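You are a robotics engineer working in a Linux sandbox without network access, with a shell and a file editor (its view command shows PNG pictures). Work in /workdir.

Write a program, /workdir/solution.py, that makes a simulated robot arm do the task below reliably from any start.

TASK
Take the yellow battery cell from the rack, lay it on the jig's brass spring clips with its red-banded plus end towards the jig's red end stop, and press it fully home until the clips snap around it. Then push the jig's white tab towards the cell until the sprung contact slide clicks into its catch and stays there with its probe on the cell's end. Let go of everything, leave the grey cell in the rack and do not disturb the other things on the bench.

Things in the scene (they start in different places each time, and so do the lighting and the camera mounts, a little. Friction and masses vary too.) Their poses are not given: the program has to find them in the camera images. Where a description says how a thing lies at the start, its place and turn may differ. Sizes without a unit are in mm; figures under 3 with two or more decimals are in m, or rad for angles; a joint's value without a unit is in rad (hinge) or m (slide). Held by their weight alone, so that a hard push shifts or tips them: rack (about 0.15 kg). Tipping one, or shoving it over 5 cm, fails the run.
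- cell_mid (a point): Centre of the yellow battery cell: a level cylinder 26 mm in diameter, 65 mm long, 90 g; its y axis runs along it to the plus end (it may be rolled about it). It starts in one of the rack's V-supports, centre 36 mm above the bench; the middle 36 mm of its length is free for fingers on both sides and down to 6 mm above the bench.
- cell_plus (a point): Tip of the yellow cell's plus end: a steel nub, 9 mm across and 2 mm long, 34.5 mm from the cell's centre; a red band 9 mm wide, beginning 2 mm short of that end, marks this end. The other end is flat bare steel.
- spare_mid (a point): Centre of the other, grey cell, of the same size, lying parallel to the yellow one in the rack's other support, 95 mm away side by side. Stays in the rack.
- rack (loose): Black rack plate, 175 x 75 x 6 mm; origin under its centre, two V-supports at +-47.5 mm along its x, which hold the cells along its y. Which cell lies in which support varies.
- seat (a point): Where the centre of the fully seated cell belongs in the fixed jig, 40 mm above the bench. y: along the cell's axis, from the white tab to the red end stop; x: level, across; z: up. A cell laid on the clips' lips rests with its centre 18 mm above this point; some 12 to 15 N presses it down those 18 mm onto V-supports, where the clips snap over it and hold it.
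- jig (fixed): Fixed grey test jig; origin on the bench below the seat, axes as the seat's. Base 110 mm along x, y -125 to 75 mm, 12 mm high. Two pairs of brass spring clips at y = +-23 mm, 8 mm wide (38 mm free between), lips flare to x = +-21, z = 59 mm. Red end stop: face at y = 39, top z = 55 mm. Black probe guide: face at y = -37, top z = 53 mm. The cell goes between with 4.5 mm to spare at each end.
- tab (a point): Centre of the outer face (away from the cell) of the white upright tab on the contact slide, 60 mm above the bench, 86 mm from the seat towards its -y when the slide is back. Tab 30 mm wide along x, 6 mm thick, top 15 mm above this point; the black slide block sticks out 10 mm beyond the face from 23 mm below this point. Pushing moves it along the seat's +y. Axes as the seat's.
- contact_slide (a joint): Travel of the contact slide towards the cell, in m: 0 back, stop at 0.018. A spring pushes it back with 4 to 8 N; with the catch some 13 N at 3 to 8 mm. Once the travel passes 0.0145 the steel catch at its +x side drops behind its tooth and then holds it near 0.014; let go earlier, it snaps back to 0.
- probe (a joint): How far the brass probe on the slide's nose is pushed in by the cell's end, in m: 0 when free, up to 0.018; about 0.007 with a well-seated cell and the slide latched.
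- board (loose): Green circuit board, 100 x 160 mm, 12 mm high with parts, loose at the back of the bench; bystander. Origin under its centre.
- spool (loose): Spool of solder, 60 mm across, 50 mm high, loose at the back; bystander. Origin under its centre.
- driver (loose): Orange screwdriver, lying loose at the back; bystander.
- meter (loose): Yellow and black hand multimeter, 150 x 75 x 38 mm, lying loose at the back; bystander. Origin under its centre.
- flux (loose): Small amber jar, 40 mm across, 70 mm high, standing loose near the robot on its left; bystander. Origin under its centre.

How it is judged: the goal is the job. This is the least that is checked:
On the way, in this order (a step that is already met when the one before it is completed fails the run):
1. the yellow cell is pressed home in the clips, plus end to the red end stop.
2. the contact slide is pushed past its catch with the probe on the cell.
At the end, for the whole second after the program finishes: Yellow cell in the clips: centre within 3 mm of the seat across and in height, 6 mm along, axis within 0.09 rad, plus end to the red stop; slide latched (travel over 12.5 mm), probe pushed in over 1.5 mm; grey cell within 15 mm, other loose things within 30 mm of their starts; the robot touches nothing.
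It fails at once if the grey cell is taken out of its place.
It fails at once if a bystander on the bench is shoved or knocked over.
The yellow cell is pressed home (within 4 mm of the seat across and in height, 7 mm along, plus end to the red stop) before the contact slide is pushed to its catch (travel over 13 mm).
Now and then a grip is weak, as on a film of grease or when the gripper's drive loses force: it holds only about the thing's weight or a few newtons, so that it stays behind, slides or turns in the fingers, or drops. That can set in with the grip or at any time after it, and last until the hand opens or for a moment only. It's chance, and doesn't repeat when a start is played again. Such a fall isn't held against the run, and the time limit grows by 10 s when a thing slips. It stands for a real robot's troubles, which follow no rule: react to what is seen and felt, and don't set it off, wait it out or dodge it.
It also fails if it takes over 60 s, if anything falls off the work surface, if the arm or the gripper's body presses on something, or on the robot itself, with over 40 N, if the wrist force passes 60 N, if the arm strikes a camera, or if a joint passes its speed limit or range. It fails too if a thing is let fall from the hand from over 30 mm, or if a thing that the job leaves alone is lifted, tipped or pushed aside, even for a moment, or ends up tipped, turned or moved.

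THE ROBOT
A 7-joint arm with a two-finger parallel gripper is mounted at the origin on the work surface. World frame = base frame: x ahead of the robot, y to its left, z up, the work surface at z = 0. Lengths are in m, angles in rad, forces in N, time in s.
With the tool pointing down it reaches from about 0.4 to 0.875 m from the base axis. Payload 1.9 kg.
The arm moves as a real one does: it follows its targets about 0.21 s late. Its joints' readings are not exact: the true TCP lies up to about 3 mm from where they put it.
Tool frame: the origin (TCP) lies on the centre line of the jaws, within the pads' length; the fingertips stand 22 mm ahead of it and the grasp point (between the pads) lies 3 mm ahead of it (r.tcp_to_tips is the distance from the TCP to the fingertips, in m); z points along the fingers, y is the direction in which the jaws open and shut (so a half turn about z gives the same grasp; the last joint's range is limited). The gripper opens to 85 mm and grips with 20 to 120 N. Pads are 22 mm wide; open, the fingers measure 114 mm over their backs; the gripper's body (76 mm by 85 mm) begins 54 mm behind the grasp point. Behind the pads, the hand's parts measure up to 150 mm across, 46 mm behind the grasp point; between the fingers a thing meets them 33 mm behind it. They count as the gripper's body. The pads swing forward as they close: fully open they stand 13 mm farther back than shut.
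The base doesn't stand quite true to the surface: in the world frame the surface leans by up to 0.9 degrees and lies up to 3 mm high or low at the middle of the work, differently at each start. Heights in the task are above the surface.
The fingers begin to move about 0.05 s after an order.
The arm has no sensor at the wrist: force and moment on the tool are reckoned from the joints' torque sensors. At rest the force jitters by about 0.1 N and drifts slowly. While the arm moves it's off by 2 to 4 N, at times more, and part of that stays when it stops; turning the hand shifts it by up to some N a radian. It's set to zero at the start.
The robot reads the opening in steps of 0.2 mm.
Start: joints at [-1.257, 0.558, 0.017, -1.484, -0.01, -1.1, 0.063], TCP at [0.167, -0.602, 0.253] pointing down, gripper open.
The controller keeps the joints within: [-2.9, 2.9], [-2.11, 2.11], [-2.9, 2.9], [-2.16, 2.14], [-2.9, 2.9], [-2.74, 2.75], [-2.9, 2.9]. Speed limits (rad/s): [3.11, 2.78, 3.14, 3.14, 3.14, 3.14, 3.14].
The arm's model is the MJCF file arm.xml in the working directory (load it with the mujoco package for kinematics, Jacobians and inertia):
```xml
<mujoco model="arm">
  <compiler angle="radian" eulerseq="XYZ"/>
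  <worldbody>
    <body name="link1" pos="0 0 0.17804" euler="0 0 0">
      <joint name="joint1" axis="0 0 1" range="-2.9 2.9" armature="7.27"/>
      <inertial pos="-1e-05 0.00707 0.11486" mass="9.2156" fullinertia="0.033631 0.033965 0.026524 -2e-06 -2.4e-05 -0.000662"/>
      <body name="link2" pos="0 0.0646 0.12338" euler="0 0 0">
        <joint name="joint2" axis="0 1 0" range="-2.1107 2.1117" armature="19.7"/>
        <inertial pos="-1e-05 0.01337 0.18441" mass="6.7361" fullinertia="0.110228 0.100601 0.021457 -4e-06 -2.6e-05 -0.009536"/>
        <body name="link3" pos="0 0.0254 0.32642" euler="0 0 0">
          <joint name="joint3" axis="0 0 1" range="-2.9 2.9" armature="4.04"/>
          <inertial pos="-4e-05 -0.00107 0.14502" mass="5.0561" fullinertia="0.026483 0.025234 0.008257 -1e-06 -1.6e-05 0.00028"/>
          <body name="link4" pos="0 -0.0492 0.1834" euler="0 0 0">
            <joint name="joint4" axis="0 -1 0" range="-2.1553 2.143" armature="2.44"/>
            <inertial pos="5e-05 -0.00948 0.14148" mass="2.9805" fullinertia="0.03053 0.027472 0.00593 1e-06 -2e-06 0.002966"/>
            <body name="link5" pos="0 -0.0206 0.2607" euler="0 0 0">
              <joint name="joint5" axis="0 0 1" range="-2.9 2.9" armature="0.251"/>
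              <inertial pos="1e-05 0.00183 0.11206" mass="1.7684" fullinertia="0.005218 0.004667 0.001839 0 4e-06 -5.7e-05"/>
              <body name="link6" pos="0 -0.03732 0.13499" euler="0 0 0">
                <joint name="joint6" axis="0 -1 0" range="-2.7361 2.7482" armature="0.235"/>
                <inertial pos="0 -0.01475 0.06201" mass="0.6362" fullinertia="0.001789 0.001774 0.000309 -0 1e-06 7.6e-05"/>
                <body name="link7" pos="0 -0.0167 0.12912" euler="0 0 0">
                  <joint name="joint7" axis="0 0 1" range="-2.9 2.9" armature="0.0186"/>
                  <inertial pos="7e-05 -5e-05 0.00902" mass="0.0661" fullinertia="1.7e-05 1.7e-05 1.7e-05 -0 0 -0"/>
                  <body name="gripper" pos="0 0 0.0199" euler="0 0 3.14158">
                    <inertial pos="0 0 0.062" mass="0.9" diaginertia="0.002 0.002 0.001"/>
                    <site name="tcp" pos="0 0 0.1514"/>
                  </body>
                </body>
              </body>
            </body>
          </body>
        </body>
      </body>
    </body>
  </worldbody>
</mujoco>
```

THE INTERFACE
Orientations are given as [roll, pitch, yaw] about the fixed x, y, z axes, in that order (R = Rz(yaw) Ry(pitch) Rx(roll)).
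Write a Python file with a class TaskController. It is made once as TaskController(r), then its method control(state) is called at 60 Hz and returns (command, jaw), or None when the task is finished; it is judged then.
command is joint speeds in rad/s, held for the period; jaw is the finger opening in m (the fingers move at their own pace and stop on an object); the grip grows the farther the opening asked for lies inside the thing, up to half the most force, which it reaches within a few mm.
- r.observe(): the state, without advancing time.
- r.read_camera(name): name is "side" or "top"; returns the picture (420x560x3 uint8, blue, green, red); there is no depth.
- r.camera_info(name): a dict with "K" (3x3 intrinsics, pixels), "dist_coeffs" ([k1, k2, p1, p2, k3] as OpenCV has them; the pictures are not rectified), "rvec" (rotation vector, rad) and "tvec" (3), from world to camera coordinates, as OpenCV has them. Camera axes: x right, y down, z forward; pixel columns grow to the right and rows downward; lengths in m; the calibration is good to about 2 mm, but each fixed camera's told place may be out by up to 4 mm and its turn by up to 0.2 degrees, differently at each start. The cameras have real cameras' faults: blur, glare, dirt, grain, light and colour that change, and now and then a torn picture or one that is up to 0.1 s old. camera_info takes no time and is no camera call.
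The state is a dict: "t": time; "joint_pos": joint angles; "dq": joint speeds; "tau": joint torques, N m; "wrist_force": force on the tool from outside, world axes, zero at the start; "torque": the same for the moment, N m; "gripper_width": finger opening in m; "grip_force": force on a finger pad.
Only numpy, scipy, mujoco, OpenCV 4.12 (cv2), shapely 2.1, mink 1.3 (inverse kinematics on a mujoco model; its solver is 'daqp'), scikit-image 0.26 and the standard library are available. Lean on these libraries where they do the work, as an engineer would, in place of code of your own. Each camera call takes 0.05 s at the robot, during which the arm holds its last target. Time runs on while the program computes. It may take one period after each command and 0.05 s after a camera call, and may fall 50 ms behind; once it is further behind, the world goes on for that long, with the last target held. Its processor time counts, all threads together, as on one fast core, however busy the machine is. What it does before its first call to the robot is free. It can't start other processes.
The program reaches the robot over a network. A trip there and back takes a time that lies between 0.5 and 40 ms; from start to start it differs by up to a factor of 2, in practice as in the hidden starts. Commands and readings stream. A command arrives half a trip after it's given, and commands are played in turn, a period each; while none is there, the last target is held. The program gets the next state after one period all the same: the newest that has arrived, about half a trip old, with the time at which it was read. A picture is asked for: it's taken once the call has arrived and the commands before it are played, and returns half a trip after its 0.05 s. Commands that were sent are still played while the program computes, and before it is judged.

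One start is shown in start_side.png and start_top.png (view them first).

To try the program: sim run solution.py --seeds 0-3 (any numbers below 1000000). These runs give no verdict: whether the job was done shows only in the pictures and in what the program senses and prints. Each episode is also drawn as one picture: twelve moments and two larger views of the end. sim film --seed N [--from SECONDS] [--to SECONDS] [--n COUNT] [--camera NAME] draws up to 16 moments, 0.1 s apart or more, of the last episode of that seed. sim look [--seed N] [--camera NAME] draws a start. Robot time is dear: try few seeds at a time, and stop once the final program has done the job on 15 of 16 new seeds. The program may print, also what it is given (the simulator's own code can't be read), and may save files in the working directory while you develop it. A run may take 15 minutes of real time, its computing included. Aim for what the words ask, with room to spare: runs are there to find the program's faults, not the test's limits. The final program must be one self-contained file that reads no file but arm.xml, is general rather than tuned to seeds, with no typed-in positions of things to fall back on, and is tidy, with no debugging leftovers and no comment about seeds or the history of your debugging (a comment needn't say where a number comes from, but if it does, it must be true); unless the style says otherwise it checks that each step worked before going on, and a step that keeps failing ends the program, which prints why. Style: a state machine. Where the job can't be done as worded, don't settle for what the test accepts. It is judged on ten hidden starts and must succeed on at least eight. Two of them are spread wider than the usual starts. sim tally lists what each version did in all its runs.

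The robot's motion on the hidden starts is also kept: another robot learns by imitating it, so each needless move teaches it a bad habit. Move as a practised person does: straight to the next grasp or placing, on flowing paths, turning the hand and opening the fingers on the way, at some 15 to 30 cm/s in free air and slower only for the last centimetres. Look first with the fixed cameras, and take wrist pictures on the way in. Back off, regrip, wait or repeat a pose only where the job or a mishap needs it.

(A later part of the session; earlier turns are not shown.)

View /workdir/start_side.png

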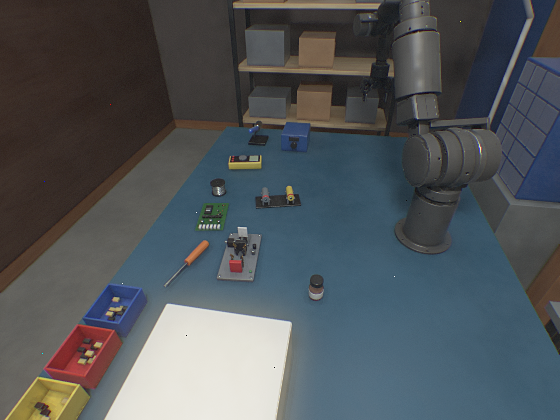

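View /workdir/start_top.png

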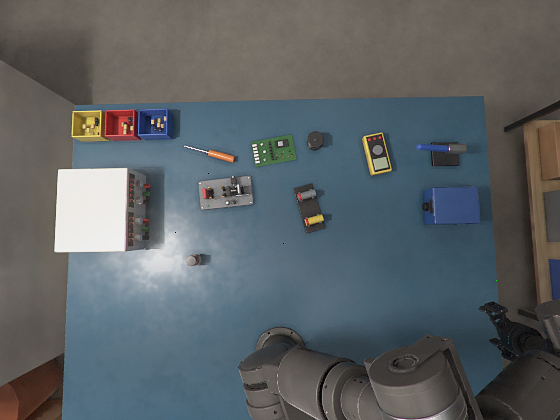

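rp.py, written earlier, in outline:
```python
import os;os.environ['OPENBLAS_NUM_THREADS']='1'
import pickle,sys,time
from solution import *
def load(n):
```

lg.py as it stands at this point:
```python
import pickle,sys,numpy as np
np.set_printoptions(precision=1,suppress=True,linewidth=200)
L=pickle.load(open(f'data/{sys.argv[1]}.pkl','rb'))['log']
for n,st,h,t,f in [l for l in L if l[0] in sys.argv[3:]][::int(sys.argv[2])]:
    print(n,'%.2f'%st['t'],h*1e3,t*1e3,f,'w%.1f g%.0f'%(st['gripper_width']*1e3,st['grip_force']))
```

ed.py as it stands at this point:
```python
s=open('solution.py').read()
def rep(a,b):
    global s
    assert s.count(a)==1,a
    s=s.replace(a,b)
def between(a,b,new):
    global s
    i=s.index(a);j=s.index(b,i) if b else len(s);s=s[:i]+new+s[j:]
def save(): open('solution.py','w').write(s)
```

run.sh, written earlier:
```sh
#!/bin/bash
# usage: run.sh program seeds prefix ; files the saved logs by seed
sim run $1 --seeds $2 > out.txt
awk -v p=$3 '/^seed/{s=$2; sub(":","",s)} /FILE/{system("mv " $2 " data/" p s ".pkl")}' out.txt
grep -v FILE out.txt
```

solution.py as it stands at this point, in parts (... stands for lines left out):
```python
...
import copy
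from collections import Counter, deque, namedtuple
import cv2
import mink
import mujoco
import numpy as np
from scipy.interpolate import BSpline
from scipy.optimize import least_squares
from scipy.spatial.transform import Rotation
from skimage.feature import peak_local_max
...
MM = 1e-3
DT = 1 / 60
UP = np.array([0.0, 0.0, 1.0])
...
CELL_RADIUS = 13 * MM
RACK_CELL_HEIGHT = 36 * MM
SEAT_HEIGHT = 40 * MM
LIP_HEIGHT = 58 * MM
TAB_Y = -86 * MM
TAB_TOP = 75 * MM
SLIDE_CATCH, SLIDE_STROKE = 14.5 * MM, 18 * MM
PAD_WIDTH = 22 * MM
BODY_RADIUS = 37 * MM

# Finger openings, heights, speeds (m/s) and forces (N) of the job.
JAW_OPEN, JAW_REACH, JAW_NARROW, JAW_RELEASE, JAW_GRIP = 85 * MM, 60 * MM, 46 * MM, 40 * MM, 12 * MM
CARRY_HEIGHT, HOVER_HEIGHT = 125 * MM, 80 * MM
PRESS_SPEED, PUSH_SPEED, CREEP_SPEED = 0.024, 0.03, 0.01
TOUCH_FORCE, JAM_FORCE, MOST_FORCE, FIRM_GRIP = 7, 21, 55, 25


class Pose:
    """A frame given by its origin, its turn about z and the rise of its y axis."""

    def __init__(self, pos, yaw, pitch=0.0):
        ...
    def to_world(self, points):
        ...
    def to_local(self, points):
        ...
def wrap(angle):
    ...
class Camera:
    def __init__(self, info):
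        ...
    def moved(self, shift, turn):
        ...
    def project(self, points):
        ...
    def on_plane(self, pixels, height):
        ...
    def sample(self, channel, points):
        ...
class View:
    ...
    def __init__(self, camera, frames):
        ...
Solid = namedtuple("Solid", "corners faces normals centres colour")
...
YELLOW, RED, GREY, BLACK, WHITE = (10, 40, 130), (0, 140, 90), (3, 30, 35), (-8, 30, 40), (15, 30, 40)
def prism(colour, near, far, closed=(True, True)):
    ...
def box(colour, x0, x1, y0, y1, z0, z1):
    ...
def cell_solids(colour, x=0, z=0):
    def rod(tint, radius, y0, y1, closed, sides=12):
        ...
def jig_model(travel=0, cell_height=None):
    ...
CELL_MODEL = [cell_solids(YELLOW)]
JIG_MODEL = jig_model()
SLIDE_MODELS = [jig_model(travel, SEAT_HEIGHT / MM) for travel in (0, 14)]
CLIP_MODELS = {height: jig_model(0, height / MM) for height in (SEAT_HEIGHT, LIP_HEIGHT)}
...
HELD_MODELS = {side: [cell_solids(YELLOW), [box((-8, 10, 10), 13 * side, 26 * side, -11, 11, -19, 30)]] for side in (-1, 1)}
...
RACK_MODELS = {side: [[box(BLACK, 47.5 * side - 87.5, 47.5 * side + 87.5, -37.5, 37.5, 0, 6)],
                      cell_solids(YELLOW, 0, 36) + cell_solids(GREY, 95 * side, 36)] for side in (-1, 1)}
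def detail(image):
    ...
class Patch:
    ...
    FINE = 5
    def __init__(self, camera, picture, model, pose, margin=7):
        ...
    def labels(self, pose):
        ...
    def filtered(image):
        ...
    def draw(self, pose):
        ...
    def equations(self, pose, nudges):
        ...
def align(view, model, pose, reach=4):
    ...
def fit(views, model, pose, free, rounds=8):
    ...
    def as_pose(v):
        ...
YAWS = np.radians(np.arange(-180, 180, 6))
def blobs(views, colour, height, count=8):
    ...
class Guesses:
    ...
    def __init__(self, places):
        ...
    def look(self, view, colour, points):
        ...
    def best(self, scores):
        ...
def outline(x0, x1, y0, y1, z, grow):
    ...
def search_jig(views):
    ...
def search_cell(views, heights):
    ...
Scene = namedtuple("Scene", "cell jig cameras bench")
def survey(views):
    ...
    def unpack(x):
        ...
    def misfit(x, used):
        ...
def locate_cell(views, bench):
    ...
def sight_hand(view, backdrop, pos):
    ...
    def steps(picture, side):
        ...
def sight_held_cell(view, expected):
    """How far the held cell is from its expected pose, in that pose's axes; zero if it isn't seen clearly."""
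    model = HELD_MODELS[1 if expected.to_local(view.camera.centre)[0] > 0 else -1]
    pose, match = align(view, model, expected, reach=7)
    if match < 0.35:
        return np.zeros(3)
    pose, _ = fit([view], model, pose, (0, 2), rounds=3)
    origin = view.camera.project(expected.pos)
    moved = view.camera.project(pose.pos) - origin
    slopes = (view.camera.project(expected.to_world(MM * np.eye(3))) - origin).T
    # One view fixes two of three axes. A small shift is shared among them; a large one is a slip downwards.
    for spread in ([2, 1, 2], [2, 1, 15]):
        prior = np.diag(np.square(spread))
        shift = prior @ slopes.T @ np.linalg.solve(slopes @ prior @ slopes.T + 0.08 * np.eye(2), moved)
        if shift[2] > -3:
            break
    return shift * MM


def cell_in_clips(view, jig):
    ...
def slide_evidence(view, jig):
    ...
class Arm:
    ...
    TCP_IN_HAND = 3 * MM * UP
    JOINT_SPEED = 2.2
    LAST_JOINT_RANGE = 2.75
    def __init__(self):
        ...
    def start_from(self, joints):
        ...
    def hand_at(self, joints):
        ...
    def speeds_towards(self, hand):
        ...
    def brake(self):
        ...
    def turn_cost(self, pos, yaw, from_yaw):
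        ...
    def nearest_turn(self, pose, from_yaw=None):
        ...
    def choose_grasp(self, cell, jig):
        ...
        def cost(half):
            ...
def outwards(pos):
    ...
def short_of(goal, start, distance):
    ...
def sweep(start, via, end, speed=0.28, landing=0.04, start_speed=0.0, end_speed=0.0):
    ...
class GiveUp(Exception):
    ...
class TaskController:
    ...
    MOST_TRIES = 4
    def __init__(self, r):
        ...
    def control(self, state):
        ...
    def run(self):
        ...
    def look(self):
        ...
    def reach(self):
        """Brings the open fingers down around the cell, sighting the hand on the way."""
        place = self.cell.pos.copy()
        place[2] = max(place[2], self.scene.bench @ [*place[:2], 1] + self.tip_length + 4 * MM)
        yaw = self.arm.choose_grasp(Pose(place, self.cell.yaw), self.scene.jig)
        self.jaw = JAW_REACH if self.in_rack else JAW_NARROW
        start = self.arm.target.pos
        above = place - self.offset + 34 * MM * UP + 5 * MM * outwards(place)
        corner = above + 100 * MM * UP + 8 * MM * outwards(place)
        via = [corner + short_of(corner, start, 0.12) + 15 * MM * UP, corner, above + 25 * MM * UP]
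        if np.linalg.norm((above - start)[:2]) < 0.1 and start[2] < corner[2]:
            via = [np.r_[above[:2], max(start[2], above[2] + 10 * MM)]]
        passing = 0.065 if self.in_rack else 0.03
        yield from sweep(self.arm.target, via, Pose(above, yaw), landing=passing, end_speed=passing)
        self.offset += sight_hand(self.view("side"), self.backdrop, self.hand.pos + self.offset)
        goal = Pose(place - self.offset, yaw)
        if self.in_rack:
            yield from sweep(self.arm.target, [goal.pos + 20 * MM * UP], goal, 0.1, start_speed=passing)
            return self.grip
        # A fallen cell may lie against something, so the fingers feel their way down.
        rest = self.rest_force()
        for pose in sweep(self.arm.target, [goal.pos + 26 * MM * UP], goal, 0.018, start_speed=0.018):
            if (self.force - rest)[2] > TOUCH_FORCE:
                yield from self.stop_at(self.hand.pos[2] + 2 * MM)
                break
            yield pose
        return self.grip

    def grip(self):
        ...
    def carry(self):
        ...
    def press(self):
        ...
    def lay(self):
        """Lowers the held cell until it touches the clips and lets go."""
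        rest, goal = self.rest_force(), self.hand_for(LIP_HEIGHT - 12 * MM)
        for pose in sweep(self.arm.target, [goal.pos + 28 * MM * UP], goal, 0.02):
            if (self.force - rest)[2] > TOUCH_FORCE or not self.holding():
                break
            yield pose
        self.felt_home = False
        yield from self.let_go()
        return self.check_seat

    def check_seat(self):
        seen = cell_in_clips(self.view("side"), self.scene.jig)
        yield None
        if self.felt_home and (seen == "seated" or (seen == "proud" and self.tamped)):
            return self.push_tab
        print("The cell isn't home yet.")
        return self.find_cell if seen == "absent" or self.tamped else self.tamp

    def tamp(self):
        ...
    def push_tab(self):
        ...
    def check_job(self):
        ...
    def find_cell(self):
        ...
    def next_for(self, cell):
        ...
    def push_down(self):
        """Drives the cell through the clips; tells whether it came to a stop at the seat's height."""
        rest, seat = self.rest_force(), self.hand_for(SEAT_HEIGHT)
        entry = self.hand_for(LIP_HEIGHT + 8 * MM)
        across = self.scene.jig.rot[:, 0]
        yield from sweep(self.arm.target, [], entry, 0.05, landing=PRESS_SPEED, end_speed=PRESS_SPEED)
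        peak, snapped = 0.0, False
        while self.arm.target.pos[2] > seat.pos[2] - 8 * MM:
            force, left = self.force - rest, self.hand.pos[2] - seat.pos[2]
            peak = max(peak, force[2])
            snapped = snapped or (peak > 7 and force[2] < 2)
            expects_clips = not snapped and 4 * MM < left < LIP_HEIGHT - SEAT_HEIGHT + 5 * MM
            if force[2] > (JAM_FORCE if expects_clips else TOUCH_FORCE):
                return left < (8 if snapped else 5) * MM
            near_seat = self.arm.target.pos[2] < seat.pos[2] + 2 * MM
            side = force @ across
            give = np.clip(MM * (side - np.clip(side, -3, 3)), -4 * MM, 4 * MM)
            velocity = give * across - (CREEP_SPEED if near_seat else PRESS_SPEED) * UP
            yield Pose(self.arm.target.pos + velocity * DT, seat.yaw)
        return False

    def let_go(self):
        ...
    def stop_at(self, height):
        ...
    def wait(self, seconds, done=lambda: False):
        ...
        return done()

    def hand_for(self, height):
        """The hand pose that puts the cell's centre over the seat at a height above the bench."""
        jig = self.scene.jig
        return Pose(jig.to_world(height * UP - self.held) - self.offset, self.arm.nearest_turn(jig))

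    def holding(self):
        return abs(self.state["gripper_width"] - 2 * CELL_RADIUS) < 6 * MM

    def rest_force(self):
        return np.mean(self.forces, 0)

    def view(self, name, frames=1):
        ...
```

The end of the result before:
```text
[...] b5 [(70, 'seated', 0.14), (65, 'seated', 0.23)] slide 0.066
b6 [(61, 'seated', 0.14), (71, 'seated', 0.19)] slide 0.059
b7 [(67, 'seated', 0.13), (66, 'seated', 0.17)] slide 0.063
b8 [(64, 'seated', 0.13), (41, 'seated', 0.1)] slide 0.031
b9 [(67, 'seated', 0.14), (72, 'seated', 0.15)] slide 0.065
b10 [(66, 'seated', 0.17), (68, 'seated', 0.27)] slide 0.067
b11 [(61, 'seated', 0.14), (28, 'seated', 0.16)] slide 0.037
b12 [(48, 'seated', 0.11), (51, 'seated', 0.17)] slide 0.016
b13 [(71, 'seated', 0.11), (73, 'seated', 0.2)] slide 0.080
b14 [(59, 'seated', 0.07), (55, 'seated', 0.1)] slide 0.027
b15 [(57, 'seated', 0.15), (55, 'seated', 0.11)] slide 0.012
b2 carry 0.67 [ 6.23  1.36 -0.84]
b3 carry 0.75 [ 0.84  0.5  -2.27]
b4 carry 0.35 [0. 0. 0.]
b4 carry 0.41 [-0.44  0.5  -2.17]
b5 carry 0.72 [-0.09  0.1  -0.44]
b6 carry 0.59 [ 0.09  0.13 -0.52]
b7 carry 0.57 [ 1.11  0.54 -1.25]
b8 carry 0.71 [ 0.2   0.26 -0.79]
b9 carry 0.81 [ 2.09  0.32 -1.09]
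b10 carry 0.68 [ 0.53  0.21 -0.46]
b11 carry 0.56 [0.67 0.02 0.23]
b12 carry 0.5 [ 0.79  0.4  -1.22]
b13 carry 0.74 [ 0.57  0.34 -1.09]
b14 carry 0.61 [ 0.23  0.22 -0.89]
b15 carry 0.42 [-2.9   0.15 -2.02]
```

```bash
cd /workdir; sed -i 's/if match < 0.35:/if match < 0.3:/' solution.py; cat > faults.py <<'E'
def _fault(s,out):
    n=s.name();t=s.state['t']
    if s.scene is None: return out
    h=s.scene.jig.to_local(s.hand.pos)
    trig,jaw,dur={'stay':(n=='carry',.029,.7),'drop':(n=='carry' and h[1]>-.24 and h[2]>.09,.029,.3),'early':(n=='carry' and h[2]>.07,.029,.3),
      'late':(n=='carry' and h[1]>-.05,.029,.3),'over':(n=='carry' and h[1]>-.01 and h[2]<.1,.029,.3),'press':(n=='press' and h[2]<.064,.0275,3),'slide':(n=='carry' and h[2]>.1,.0262,.045)}[FAULT]
    if trig and not hasattr(s,'t0'): s.t0=t
    if hasattr(s,'t0') and t<s.t0+dur and out[1]==JAW_GRIP: return out[0],jaw
    return out
TaskController.fault=_fault
E
cat > f.sh <<'E'
(cat solution.py tail.py faults.py; echo "FAULT='$1'") > fault_$1.py; ./run.sh fault_$1.py $2 $1 | grep -v -e printed -e survey
E
bash f.sh stay 16; bash f.sh press 17; bash f.sh drop 18-19; bash f.sh over 20; bash f.sh slide 21
```

```text
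seed 16: ran (17.42 s, 0.09 s of it while the program computed)
  peaks (forces smoothed over 0.04 s; joint_speed as a share of its limit): {'wrist_N': 13.89, 'joint_speed': 0.38}
        sight_hand [-1.  -0.2  0. ]
    The cell slipped out of the fingers.
        sight_hand [ 0.5  0.1 -0. ]
        sight_held_cell [ 2.6  1.  -1.8]
    Done: the cell is in the clips and the slide is latched.
        reach@0.4(3N) grip@3.8(2N) carry@4.1(5N) find_cell@5.0(2N) reach@5.4(3N) grip@7.4(2N) carry@7.8(9N) press@10.2(17N) check_seat@12.3(2N) push_tab@12.3(15N) check_job@15.9(2N) end@16.1(1N)
        press bottom [-0.6 -0.9 42.8] [-8.3  0.2 15.2] held [ 0.   1.6 -3.3]
seed 16 drawn, picture: /workdir/pics/film_35_16.png
1 run
seed 17: ran (16.37 s, 0.12 s of it while the program computed)
  peaks (forces smoothed over 0.04 s; joint_speed as a share of its limit): {'wrist_N': 15.74, 'joint_speed': 0.21}
        sight_hand [-2.7 -0.6  0. ]
        sight_held_cell [2.  0.  0.8]
    The cell isn't home yet.
    Done: the cell is in the clips and the slide is latched.
        reach@0.5(3N) grip@3.6(2N) carry@3.9(12N) press@6.5(3N) check_seat@9.0(1N) tamp@9.0(13N) check_seat@11.7(3N) push_tab@11.8(16N) check_job@14.9(1N) end@15.1(1N)
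        press bottom [ 0.5 -0.  35. ] [0.9 0.7 0.3] held [ -0.  -0. -32.]
        tamp bottom [ 0.4 -0.1 34.7] [1.3 0.4 0.7] held [ -0.  -0. -32.]
seed 17 drawn, picture: /workdir/pics/film_36_17.png
1 run
seed 18: ran (26.36 s, 0.47 s of it while the program computed)
  peaks (forces smoothed over 0.04 s; joint_speed as a share of its limit): {'wrist_N': 25.24, 'joint_speed': 0.38}
        sight_hand [ 1.   0.2 -0. ]
    The cell slipped out of the fingers.
        locate_cell [476.1  56.1  12.7] -2.8 1
        locate_cell [476.1  56.1  12.7] -2.7 1
        sight_hand [-0. -0.  0.]
        sight_held_cell [ 0.6 -0.   0.4]
    The cell may sit askew in the fingers: laying it down before pressing.
    The cell isn't home yet.
    The cell isn't home yet.
        locate_cell None
        locate_cell None
    Stopped: the cell was lost and isn't to be seen lying still.
        reach@0.4(2N) grip@3.6(3N) carry@3.9(13N) find_cell@5.6(3N) reach@8.9(3N) grip@12.8(10N) carry@13.0(31N) lay@14.9(9N) check_seat@16.5(0N) tamp@16.5(13N) check_seat@18.9(2N) find_cell@19.0(3N) end@25.0(2N)
        tamp bottom [ 0.1  1.  66.5] [ 0.3 -0.3  0.2] held [ -0.  -0. -32.]
seed 19: ran (25.31 s, 0.33 s of it while the program computed)
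  peaks (forces smoothed over 0.04 s; joint_speed as a share of its limit): {'wrist_N': 20.86, 'joint_speed': 0.25}
        sight_hand [ 2.9  0.8 -0. ]
    The cell slipped out of the fingers.
        locate_cell [592.6 139.2  13.8] -10.6 1
        locate_cell [592.6 139.3  13.9] -10.7 1
        sight_hand [ 0.5  0.2 -0. ]
        sight_held_cell [ 1.  -0.4  1.6]
    The cell may sit askew in the fingers: laying it down before pressing.
    The cell isn't home yet.
    Done: the cell is in the clips and the slide is latched.
        reach@0.4(3N) grip@3.9(6N) carry@4.3(13N) find_cell@6.0(5N) reach@9.7(3N) grip@13.9(8N) carry@14.1(23N) lay@15.9(10N) check_seat@17.6(2N) tamp@17.6(14N) check_seat@20.6(1N) push_tab@20.6(15N) check_job@23.8(1N) end@24.0(2N)
        tamp bottom [ 0.6  0.6 73. ] [-1.3 -1.2 14. ] held [ -0.  -0. -32.]
seed 18 drawn, picture: /workdir/pics/film_38_18.png
seed 19 drawn, picture: /workdir/pics/film_38_19.png
2 run
seed 20: ran (14.9 s, 0.28 s of it while the program computed)
  peaks (forces smoothed over 0.04 s; joint_speed as a share of its limit): {'wrist_N': 25.53, 'joint_speed': 0.36}
        sight_hand [-1.2 -0.3  0. ]
        sight_held_cell [  0.4   0.1 -26.6]
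    The cell may sit askew in the fingers: laying it down before pressing.
    The cell isn't home yet.
    Done: the cell is in the clips and the slide is latched.
        reach@0.6(3N) grip@3.7(3N) carry@4.0(12N) lay@6.7(11N) check_seat@7.0(2N) tamp@7.0(28N) check_seat@9.9(2N) push_tab@10.0(15N) check_job@13.4(2N) end@13.6(2N)
        tamp bottom [ 1.1  1.7 71.6] [-0.4 -0.4 27.6] held [ -0.  -0. -32.]
seed 20 drawn, picture: /workdir/pics/film_39_20.png
1 run
seed 21: ran (13.92 s, 0.37 s of it while the program computed)
  peaks (forces smoothed over 0.04 s; joint_speed as a share of its limit): {'wrist_N': 13.82, 'joint_speed': 0.34}
        sight_hand [-1.  -0.3  0. ]
        sight_held_cell [ 1.3  0.4 -0.6]
    Done: the cell is in the clips and the slide is latched.
        reach@0.6(3N) grip@4.1(2N) carry@4.4(12N) press@7.0(19N) check_seat@9.0(1N) push_tab@9.1(13N) check_job@12.4(2N) end@12.6(3N)
        press bottom [ 1.   0.9 41.4] [ 9.6 -3.  16.2] held [ 0.   0.2 -2.3]
seed 21 drawn, picture: /workdir/pics/film_40_21.png
1 run
```

```bash
cd /workdir; cat > rv.py <<'E'
from rp import *
T=[]
for n in sys.argv[1:]:
    d,sc=load(n);last=None
    for k,c,im,t,hp,hy in d['pics']:
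        if k=='look' or (k,c,t)==last: continue
        last=(k,c,t);T.append(crop(im,sc.cameras[c=='side'],sc.jig.to_world([0,-.06,.04]),f'{n} {k} {t:.1f}',50,3))
T+=[T[0]*0]*(-len(T)%6);cv2.imwrite('pics/a.png',np.vstack([np.hstack(T[i:i+6]) for i in range(0,len(T),6)]))
E
python rv.py drop18 over20; python lg.py drop18 4 grip carry lay tamp | tail -100
```

View /workdir/pics/a.png

```text
carry 4.94 [  95.5 -289.   125. ] [  74.7 -227.8  126.5] [ 0.9 -1.3 -1.2] w24.3 g59
carry 5.01 [  90.4 -271.2  126.4] [  69.5 -209.9  126.5] [ 0.5 -0.6 -1.2] w24.3 g59
carry 5.08 [  85.2 -253.4  127.2] [  64.4 -191.9  126.5] [-0.  -0.8 -0.9] w24.3 g59
carry 5.14 [  79.8 -235.5  127.5] [  59.2 -174.   126.5] [ 1.1 -1.3 -0.9] w24.3 g59
carry 5.21 [  73.5 -218.1  127.5] [  54.  -156.   126.5] [ 1.1 -1.2 -2. ] w25.8 g6
carry 5.28 [  66.5 -201.1  127.5] [  48.9 -138.1  126.5] [ 0.8 -0.2  0.3] w28.9 g0
carry 5.34 [  59.2 -184.4  127.7] [  43.8 -120.2  126.5] [ 0.7 -0.8  0.7] w29.1 g0
carry 5.41 [  54.  -166.7  128.5] [  38.7 -102.2  126.5] [ 0.9 -0.7  0.5] w29.1 g0
carry 5.47 [  49.3 -148.7  128.9] [ 33.6 -84.2 126.5] [ 1.  -1.  -0.1] w29.1 g0
carry 5.54 [  44.4 -130.9  129. ] [ 28.5 -66.3 126.5] [ 0.7 -1.1 -0.1] w23.1 g0
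grip 12.82 [  44.7 -190.3   26.1] [  44.1 -190.6   22.9] [ 0.8 -0.1  0.2] w46.0 g0
grip 12.89 [  44.7 -190.4   25. ] [  44.1 -190.6   22.9] [ 1.3 -0.6  0.4] w40.1 g0
grip 12.96 [  44.6 -190.4   24.2] [  44.1 -190.6   22.9] [ 1.3 -0.1  1. ] w30.2 g0
carry 13.03 [  44.7 -190.4   24.1] [  44.1 -190.6   23.9] [-2.4  0.6 31.1] w24.0 g59
carry 13.09 [  44.7 -190.5   24.1] [  44.1 -190.6   27.4] [-1.2  1.3 26.8] w24.0 g58
carry 13.16 [  44.6 -190.4   24.1] [  44.  -190.4   35.4] [-1.1  1.3 26.6] w24.0 g58
carry 13.22 [  44.6 -190.4   24.2] [  43.9 -189.8   47.4] [0.2 0.2 6.3] w24.0 g58
carry 13.29 [  43.5 -191.1   26.4] [  43.7 -188.3   63.3] [-0.3 -0.2 -2. ] w23.9 g59
carry 13.36 [  41.4 -192.3   32.7] [  43.1 -185.1   81.6] [-0.4 -0.2 -2.1] w23.9 g59
carry 13.43 [  39.6 -193.    43.5] [  42.2 -179.6   99.4] [-0.  -0.2 -2. ] w23.9 g59
carry 13.49 [  37.4 -192.7   57.2] [  40.8 -171.6  114.8] [ 0.  -0.5 -0.8] w23.9 g59
carry 13.56 [  37.5 -189.7   73.3] [  39.2 -161.9  125.6] [ 0.5 -1.2 -0.8] w23.9 g59
carry 13.62 [  37.9 -184.5   89.5] [  37.2 -150.7  132.4] [-0.3 -0.5 -0.7] w23.9 g59
carry 13.69 [  37.7 -177.5  103.9] [  34.9 -137.4  135.7] [ 0.4 -0.4 -1.1] w23.9 g59
carry 13.76 [  36.9 -168.8  115.3] [  32.1 -121.   136. ] [ 0.5 -1.  -0.2] w23.9 g59
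carry 13.82 [  35.4 -158.3  123.3] [  28.9 -102.6  136. ] [ 0.7 -0.5  0.1] w23.9 g59
carry 13.89 [  33.5 -145.6  128.1] [ 25.7 -84.2 136. ] [ 0.5 -0.6 -1. ] w23.9 g59
carry 13.96 [  31.4 -130.6  131.9] [ 22.4 -65.9 136. ] [ 0.  -0.4 -0.9] w23.9 g59
carry 14.03 [  29.2 -113.9  134.7] [ 19.1 -47.5 136. ] [ 0.6 -0.4 -1. ] w23.9 g59
carry 14.09 [ 26.5 -96.5 135.9] [ 15.8 -30.1 136. ] [ 2.  -0.5 -1.2] w23.9 g59
carry 14.16 [ 23.5 -78.8 136.3] [ 12.9 -16.6 133.9] [ 0.7 -0.1 -1. ] w23.9 g59
carry 14.22 [ 20.4 -61.3 136.1] [ 10.2  -7.4 128.9] [ 0.9  0.6 -1.4] w23.9 g59
carry 14.29 [ 17.5 -45.2 135.2] [  7.7  -1.3 121.3] [ 0.8 -0.2 -0.5] w23.9 g59
carry 14.36 [ 14.5 -31.7 132.7] [  5.6   1.5 113.2] [ 1.9  1.3 -0.6] w23.9 g59
carry 14.43 [ 10.9 -21.9 128.3] [  4.2   2.4 106.6] [ 1.2  1.8 -0.1] w23.9 g59
carry 14.49 [  7.9 -14.9 122.3] [  3.2   2.4 101.5] [ 0.1  0.7 -0.4] w23.9 g59
carry 14.56 [  6.8  -9.2 115.9] [ 2.5  2.2 97.6] [ 0.9 -0.3 -0.5] w23.9 g59
carry 14.62 [  5.5  -5.2 109.7] [ 2.   1.9 94.7] [-0.3  0.8 -0.5] w23.9 g59
carry 14.69 [  4.7  -2.1 104.7] [ 1.7  1.6 92.4] [ 0.6 -0.3 -1.6] w23.9 g59
carry 14.76 [  4.7   0.1 101. ] [ 1.5  1.4 91.2] [ 0.4  0.5 -1. ] w23.9 g59
carry 14.82 [ 5.1  1.8 98.4] [ 1.4  1.4 91. ] [ 0.4 -0.5 -0.3] w23.9 g59
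lay 14.89 [ 6.   3.  96.6] [ 2.   1.4 90.9] [ 0.5 -0.3 -0.8] w23.9 g59
lay 15.01 [ 6.1  4.  94.9] [ 1.7  1.2 89.7] [-0.6  0.3  0.6] w23.9 g59
lay 15.07 [ 5.1  3.3 93.8] [ 1.4  1.  88.4] [ 0.7 -0.1  0.1] w23.9 g59
lay 15.14 [ 4.2  2.6 92.7] [ 1.2  0.9 87.1] [ 0.1  0.6 -0.2] w23.9 g59
lay 15.21 [ 3.6  2.2 91.5] [ 1.1  0.8 85.7] [ 0.8  0.3 -1.1] w23.9 g59
lay 15.28 [ 3.   1.9 90.1] [ 0.9  0.7 84.4] [ 1.   0.7 -0.9] w23.9 g59
lay 15.34 [ 2.6  1.6 88.6] [ 0.8  0.6 83.1] [ 1.   0.6 -0.7] w23.9 g59
lay 15.41 [ 2.2  1.4 87.2] [ 0.7  0.5 81.8] [ 0.4  0.  -1.3] w23.9 g59
lay 15.47 [ 1.9  1.2 85.7] [ 0.6  0.5 80.4] [ 0.2  0.4 -0.2] w23.9 g59
lay 15.54 [ 1.7  1.1 84.3] [ 0.5  0.4 79.1] [0.1 0.1 0.3] w23.9 g59
lay 15.61 [ 1.5  1.  83. ] [ 0.4  0.3 77.8] [0.7 0.8 0.4] w23.9 g59
lay 15.68 [ 1.3  0.9 81.6] [ 0.4  0.3 76.4] [0.8 0.7 0.5] w23.9 g59
lay 15.74 [ 1.2  0.9 80.3] [ 0.3  0.3 75.1] [0.3 1.1 0.5] w23.9 g59
lay 15.81 [ 1.1  0.8 79. ] [ 0.3  0.2 73.8] [0.3 0.7 0.3] w23.9 g59
lay 15.88 [ 0.9  0.8 77.6] [ 0.2  0.2 72.5] [-0.   0.5  0.3] w23.9 g59
lay 15.94 [ 0.8  0.8 76.3] [ 0.2  0.2 71.1] [ 0.5  0.9 -0.6] w23.9 g59
lay 16.01 [ 0.8  0.8 74.9] [ 0.1  0.2 69.8] [0.9 0.9 0.1] w23.9 g59
lay 16.07 [ 0.7  0.8 73.6] [ 0.1  0.1 68.5] [1.2 0.8 0.4] w23.9 g59
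lay 16.14 [ 0.6  0.8 72.3] [ 0.1  0.1 67.1] [1.5 1.1 0.4] w23.9 g59
lay 16.21 [ 0.6  0.8 70.9] [ 0.1  0.1 65.8] [1.1 1.5 0.6] w23.9 g59
lay 16.27 [ 0.3  0.7 69.6] [ 0.   0.1 64.5] [-1.5  0.8  2.7] w23.9 g59
lay 16.34 [ 0.2  0.7 68.3] [ 0.   0.1 65.1] [-2.2 -0.   6.8] w23.9 g60
lay 16.41 [ 0.2  0.9 67.2] [ 0.   0.1 68.3] [-2.4 -0.7  6. ] w25.3 g15
tamp 16.54 [ 0.1  1.  66.5] [ 0.   0.1 68.8] [ 0.2 -0.3 -0.3] w40.0 g0
tamp 16.61 [ 0.1  1.  66.6] [ 0.   0.1 72.8] [ 0.3 -0.3 -0.1] w40.0 g0
tamp 16.68 [ 0.1  1.  66.6] [ 0.   0.  80.8] [ 0.6  0.1 -0. ] w40.0 g0
tamp 16.74 [-0.8 -0.  67.6] [ 0.   0.  91.6] [ 0.8 -0.1 -0.5] w40.0 g0
tamp 16.81 [-1.9 -1.3 71.4] [ 0.   0.  99.6] [ 0.8  1.1 -1.4] w40.0 g0
tamp 16.88 [-3.  -2.6 78.3] [  0.    0.  103.5] [ 1.2 -0.  -0.8] w40.0 g0
tamp 16.94 [-3.5 -3.4 86.7] [  0.   0. 104.] [ 0.5  0.5 -1.2] w40.0 g0
tamp 17.01 [-2.2 -2.  94.8] [  0.   0. 104.] [ 1.1 -0.   0.5] w40.0 g0
tamp 17.07 [ -0.9  -0.6 100.3] [  0.   0. 104.] [0.7 0.8 0.5] w40.0 g0
tamp 17.14 [ -0.4  -0.1 102.9] [  0.   0. 104.] [0.7 1.3 0.7] w31.6 g0
tamp 17.21 [ -0.3  -0.1 103.6] [  0.   0. 104.] [1.1 1.1 0.2] w21.6 g0
tamp 17.27 [ -0.5  -0.  103.8] [  0.    0.  102.2] [ 0.6  1.1 -0.3] w11.7 g0
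tamp 17.34 [ -0.5   0.2 103.9] [ 0.   0.  99.8] [ 0.7  1.3 -0.4] w1.7 g0
tamp 17.41 [ -0.4   0.3 103.9] [ 0.  0. 98.] [ 0.6  1.3 -0.4] w0.0 g0
tamp 17.48 [ -0.4   0.2 103.9] [ 0.   0.  96.4] [ 0.7  1.3 -0.4] w0.0 g0
tamp 17.54 [ -0.1   0.6 103.7] [ 0.   0.  94.8] [0.1 1.4 0.9] w0.0 g0
tamp 17.61 [  0.6   1.4 102.4] [ 0.   0.  93.2] [0.5 0.6 0.5] w0.0 g0
tamp 17.68 [  0.9   1.8 100.3] [ 0.   0.  91.6] [ 1.  -0.   1.3] w0.0 g0
tamp 17.74 [ 1.1  2.1 98.1] [ 0.  0. 90.] [0.9 0.5 0. ] w0.0 g0
tamp 17.81 [ 1.4  2.4 96. ] [ 0.   0.  88.4] [0.7 0.7 0.8] w0.0 g0
tamp 17.88 [ 1.7  2.7 94.2] [ 0.   0.  86.8] [1.6 0.3 1.2] w0.0 g0
tamp 17.94 [ 2.   3.1 92.7] [ 0.   0.  85.2] [0.4 0.3 0.5] w0.0 g0
tamp 18.01 [ 2.4  3.5 91.3] [ 0.   0.  83.6] [1.  0.4 5.1] w-0.0 g2
tamp 18.07 [ 2.3  3.5 89.7] [ 0.  0. 82.] [0.6 0.7 9.6] w-0.0 g5
tamp 18.14 [ 2.1  3.3 88.2] [ 0.   0.  80.4] [ 1.2 -0.1 12.4] w-0.0 g6
tamp 18.21 [ 2.1  3.3 86.7] [ 0.   0.  78.8] [ 0.4  0.4 11.1] w-0.0 g5
tamp 18.27 [ 2.1  3.4 85. ] [ 0.   0.  77.2] [0.7 1.  8.2] w-0.0 g4
tamp 18.34 [ 1.9  3.1 83.1] [ 0.   0.  75.6] [1.1 0.5 1.7] w-0.0 g1
tamp 18.41 [ 1.6  2.8 81.4] [ 0.   0.  82.3] [ 1.3 -1.  10.1] w-0.0 g4
tamp 18.48 [ 1.4  2.6 80. ] [ 0.   0.  84.3] [2.2 0.7 5.3] w-0.0 g2
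tamp 18.54 [ 1.3  2.5 79.9] [ 0.   0.  90.3] [1.1 0.3 1.2] w-0.0 g0
tamp 18.61 [ 1.   2.2 80. ] [ 0.   0.  97.1] [1.  0.6 0.9] w0.0 g0
tamp 18.68 [-0.4  0.6 82.1] [ 0.   0.  99.9] [ 0.9  0.9 -1.1] w0.0 g0
tamp 18.74 [-1.3 -0.4 86.7] [  0.   0. 100.] [ 1.  -0.3 -0.9] w0.0 g0
tamp 18.81 [-1.6 -0.9 92. ] [  0.   0. 100.] [0.9 1.2 0.5] w0.0 g0
tamp 18.88 [-1.7 -1.1 96. ] [  0.   0. 100.] [0.9 0.8 0. ] w0.0 g0
```

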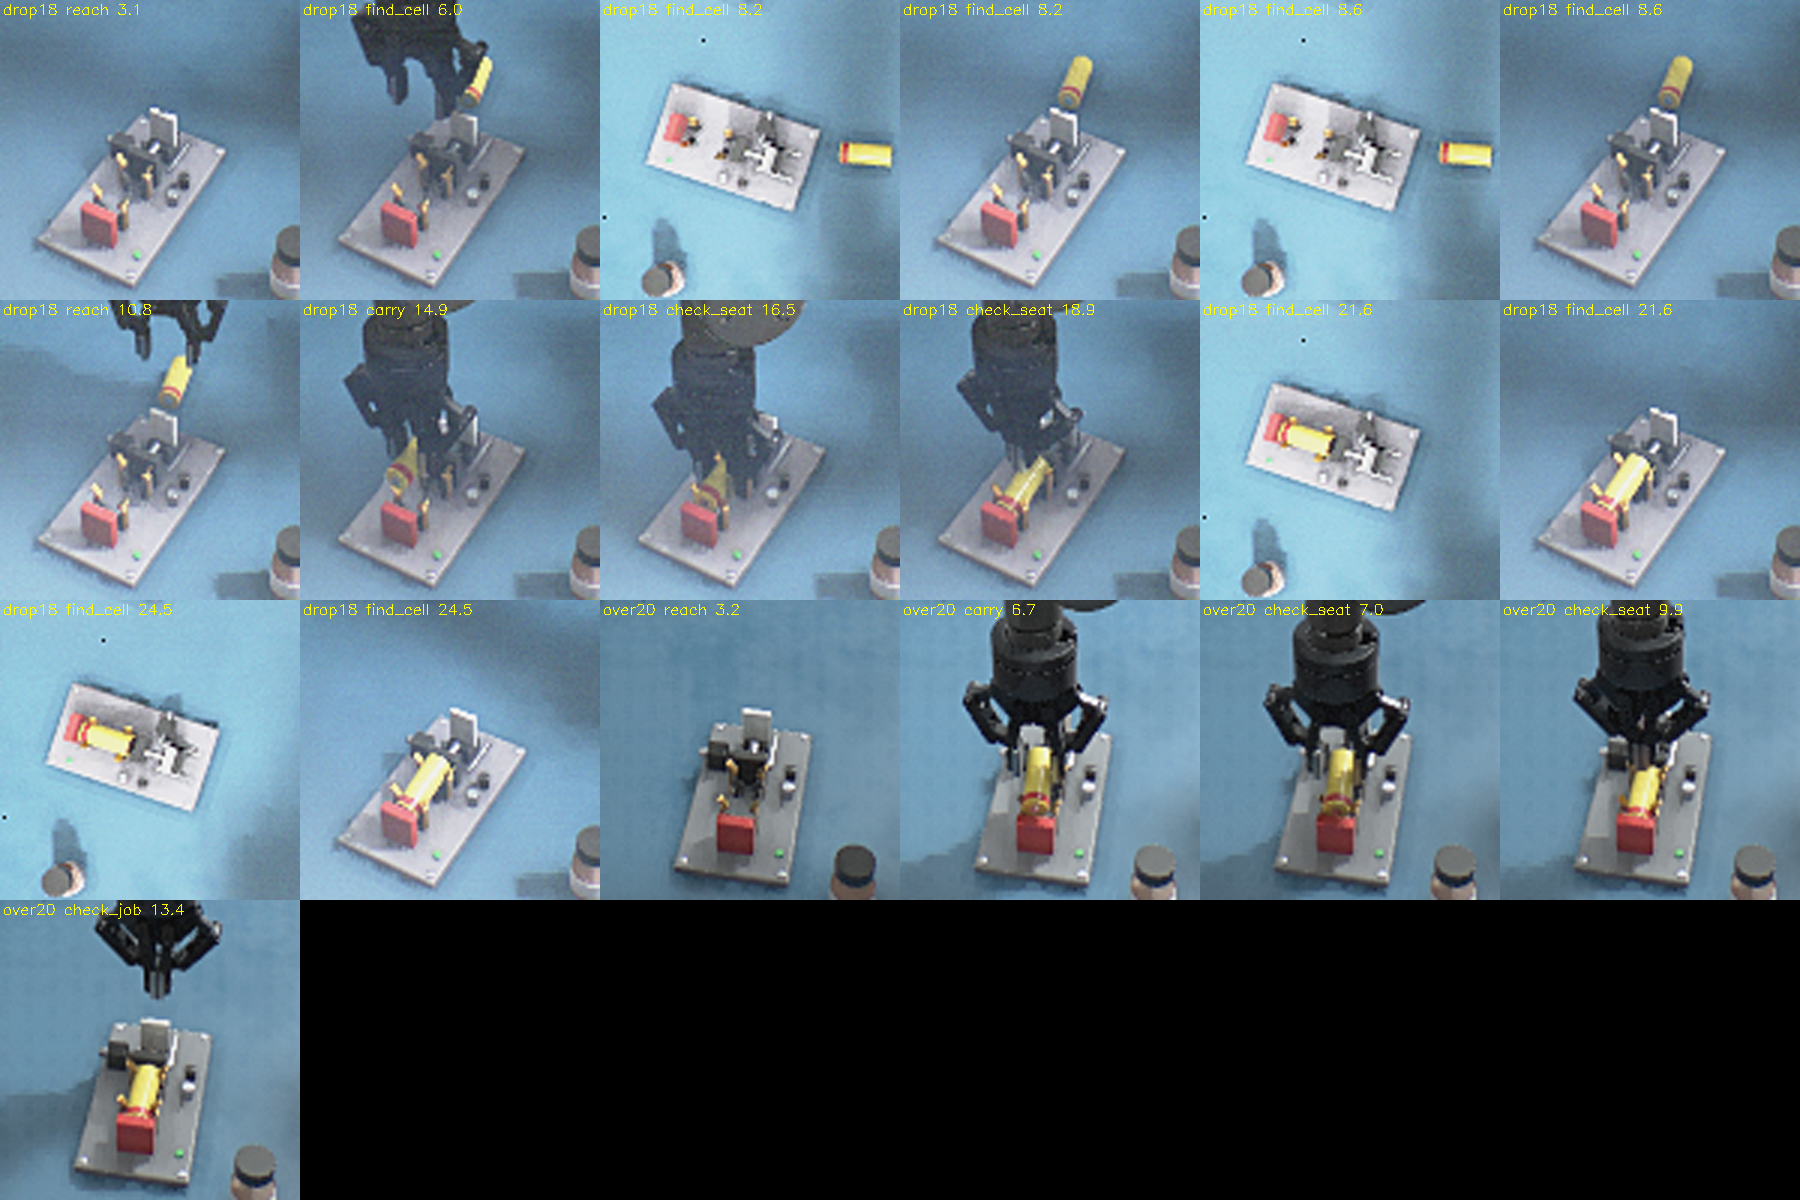

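```bash
cd /workdir; python - <<'E'
from ed import *
between("            expects_clips =","            near_seat",'''            # Once snapped, a held cell meets nothing but the seat; a loose one may bounce against the tips.
            in_clips = 5 * MM < left < LIP_HEIGHT - SEAT_HEIGHT + 6 * MM and not (snapped and self.holding())
            if force[2] > (JAM_FORCE if in_clips else TOUCH_FORCE):
                return left < (8 if snapped else 5) * MM
''')
rep("yield from self.stop_at(self.hand.pos[2] + 2 * MM)","yield from self.stop_at(self.hand.pos[2] + 3 * MM)")
rep('''        if self.felt_home and (seen == "seated" or (seen == "proud" and self.tamped)):
            return self.push_tab
''','''        if self.felt_home and (seen == "seated" or self.tamped):
            return self.push_tab
''')
rep('''        corner = above + 100''','''        if not self.in_rack and self.is_crowded(place):
            above[2] = max(above[2], self.scene.jig.pos[2] + TAB_TOP + self.tip_length)
        corner = above + 100''')
rep("[goal.pos + 26 * MM * UP], goal, 0.018","[np.r_[goal.pos[:2], above[2] - 8 * MM]], goal, 0.018")
rep(", 0.018, start_speed=0.018):",", FEEL_SPEED):")
rep("goal, 0.02):","goal, FEEL_SPEED):")
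rep("PRESS_SPEED, PUSH_SPEED, CREEP_SPEED = 0.024, 0.03, 0.01","PUSH_SPEED, PRESS_SPEED, FEEL_SPEED, CREEP_SPEED = 0.03, 0.024, 0.018, 0.01")
rep('''    def holding(self):''','''    def is_crowded(self, place):
        """Whether the fingers could meet a tall part of the jig or the rack on their way down to a place."""
        x, y, _ = self.scene.jig.to_local(place)
        return (abs(x) < 0.09 and -0.14 < y < 0.1) or np.linalg.norm((place - self.scene.cell.pos)[:2]) < 0.16

    def holding(self):''')
save()
E
cat > lc.py <<'E'
from rp import *
import solution as S
for n in sys.argv[1:]:
    d,sc=load(n);P=[p for p in d['pics'] if p[0] in('find_cell','look')]
    for t in sorted({p[3] for p in P if p[1]=='top'}):
        vs=[View(cam,[p[2] for p in P if p[3]==t and p[1]==c]) for cam,c in zip(sc.cameras,('top','side'))]
        r=search_cell(vs,MM*np.array([14,30,45,60]));f=lambda r:r and (sc.jig.to_local(r.pos)*1e3,round(np.degrees(wrap(r.yaw-sc.jig.yaw))),round(np.degrees(r.pitch)))
        print(n,t,f(r),r and [round(align(v,CELL_MODEL,r)[1],2) for v in vs],f(locate_cell(vs,sc.bench)), f(sc.cell) if t==0 else '')
E
python lc.py drop18 drop19 b4 b11 b12 b9
```

```text
drop18 0.0 (array([ 132.28, -420.59,   45.33]), 17, 0) [0.38, 0.48] (array([ 128.87, -415.06,   35.72]), 37, -1) (array([ 128.52, -414.03,   35.7 ]), 38, 0)
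drop18 8.225 (array([  48.21, -204.65,   14.33]), 23, 0) [0.8, 0.64] (array([  44.09, -190.69,   13.02]), 14, 1) 
drop18 8.6167 (array([  48.21, -204.65,   14.33]), 23, 0) [0.8, 0.64] (array([  44.08, -190.61,   13.05]), 14, 1) 
drop18 21.6 (array([  3.51, -13.11,  45.33]), -1, 0) [0.28, 0.34] None 
drop18 24.5417 (array([  3.51, -13.11,  45.33]), -1, 0) [0.28, 0.34] None 
drop19 0.0 (array([ 114.26, -442.45,   43.41]), 12, 0) [0.72, 0.63] (array([ 113.98, -433.01,   34.54]), 21, 0) (array([ 113.96, -433.01,   34.42]), 21, 0)
drop19 8.8583 (array([  45.54, -193.  ,   12.41]), 18, 0) [0.47, 0.54] (array([  42.65, -170.88,   12.21]), 7, 1) 
drop19 9.3333 (array([  45.54, -193.  ,   12.41]), 6, 0) [0.59, 0.85] (array([  42.57, -170.82,   12.33]), 7, 1) 
b4 0.0 (array([ 128.22, -314.66,   45.72]), 11, 0) [0.69, 0.7] (array([ 128.2 , -297.34,   37.09]), 14, -1) (array([ 128.02, -297.17,   36.47]), 15, 0)
b4 9.925 (array([ -0.33, -16.16,  60.72]), -1, 0) [0.58, 0.48] (array([ 0.47,  0.48, 58.35]), 0, 0) 
b4 10.3667 (array([ -0.33, -16.16,  60.72]), -1, 0) [0.58, 0.5] (array([ 0.41,  0.41, 58.35]), 0, 0) 
b11 0.0 (array([ 553.62, -515.64,   31.55]), 103, 0) [0.19, 0.26] None (array([ 195.06, -454.98,   38.31]), 3, 0)
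b12 0.0 (array([ 109.98, -386.42,   30.76]), -5, 0) [0.69, 0.8] (array([ 112.36, -365.67,   38.09]), -8, -1) (array([ 112.2 , -364.86,   38.07]), -9, 0)
b9 0.0 (array([-215.  , -298.55,   48.16]), -41, 0) [0.35, 0.54] (array([-206.34, -293.31,   40.04]), -24, 0) (array([-206.23, -293.06,   39.49]), -25, 0)
```

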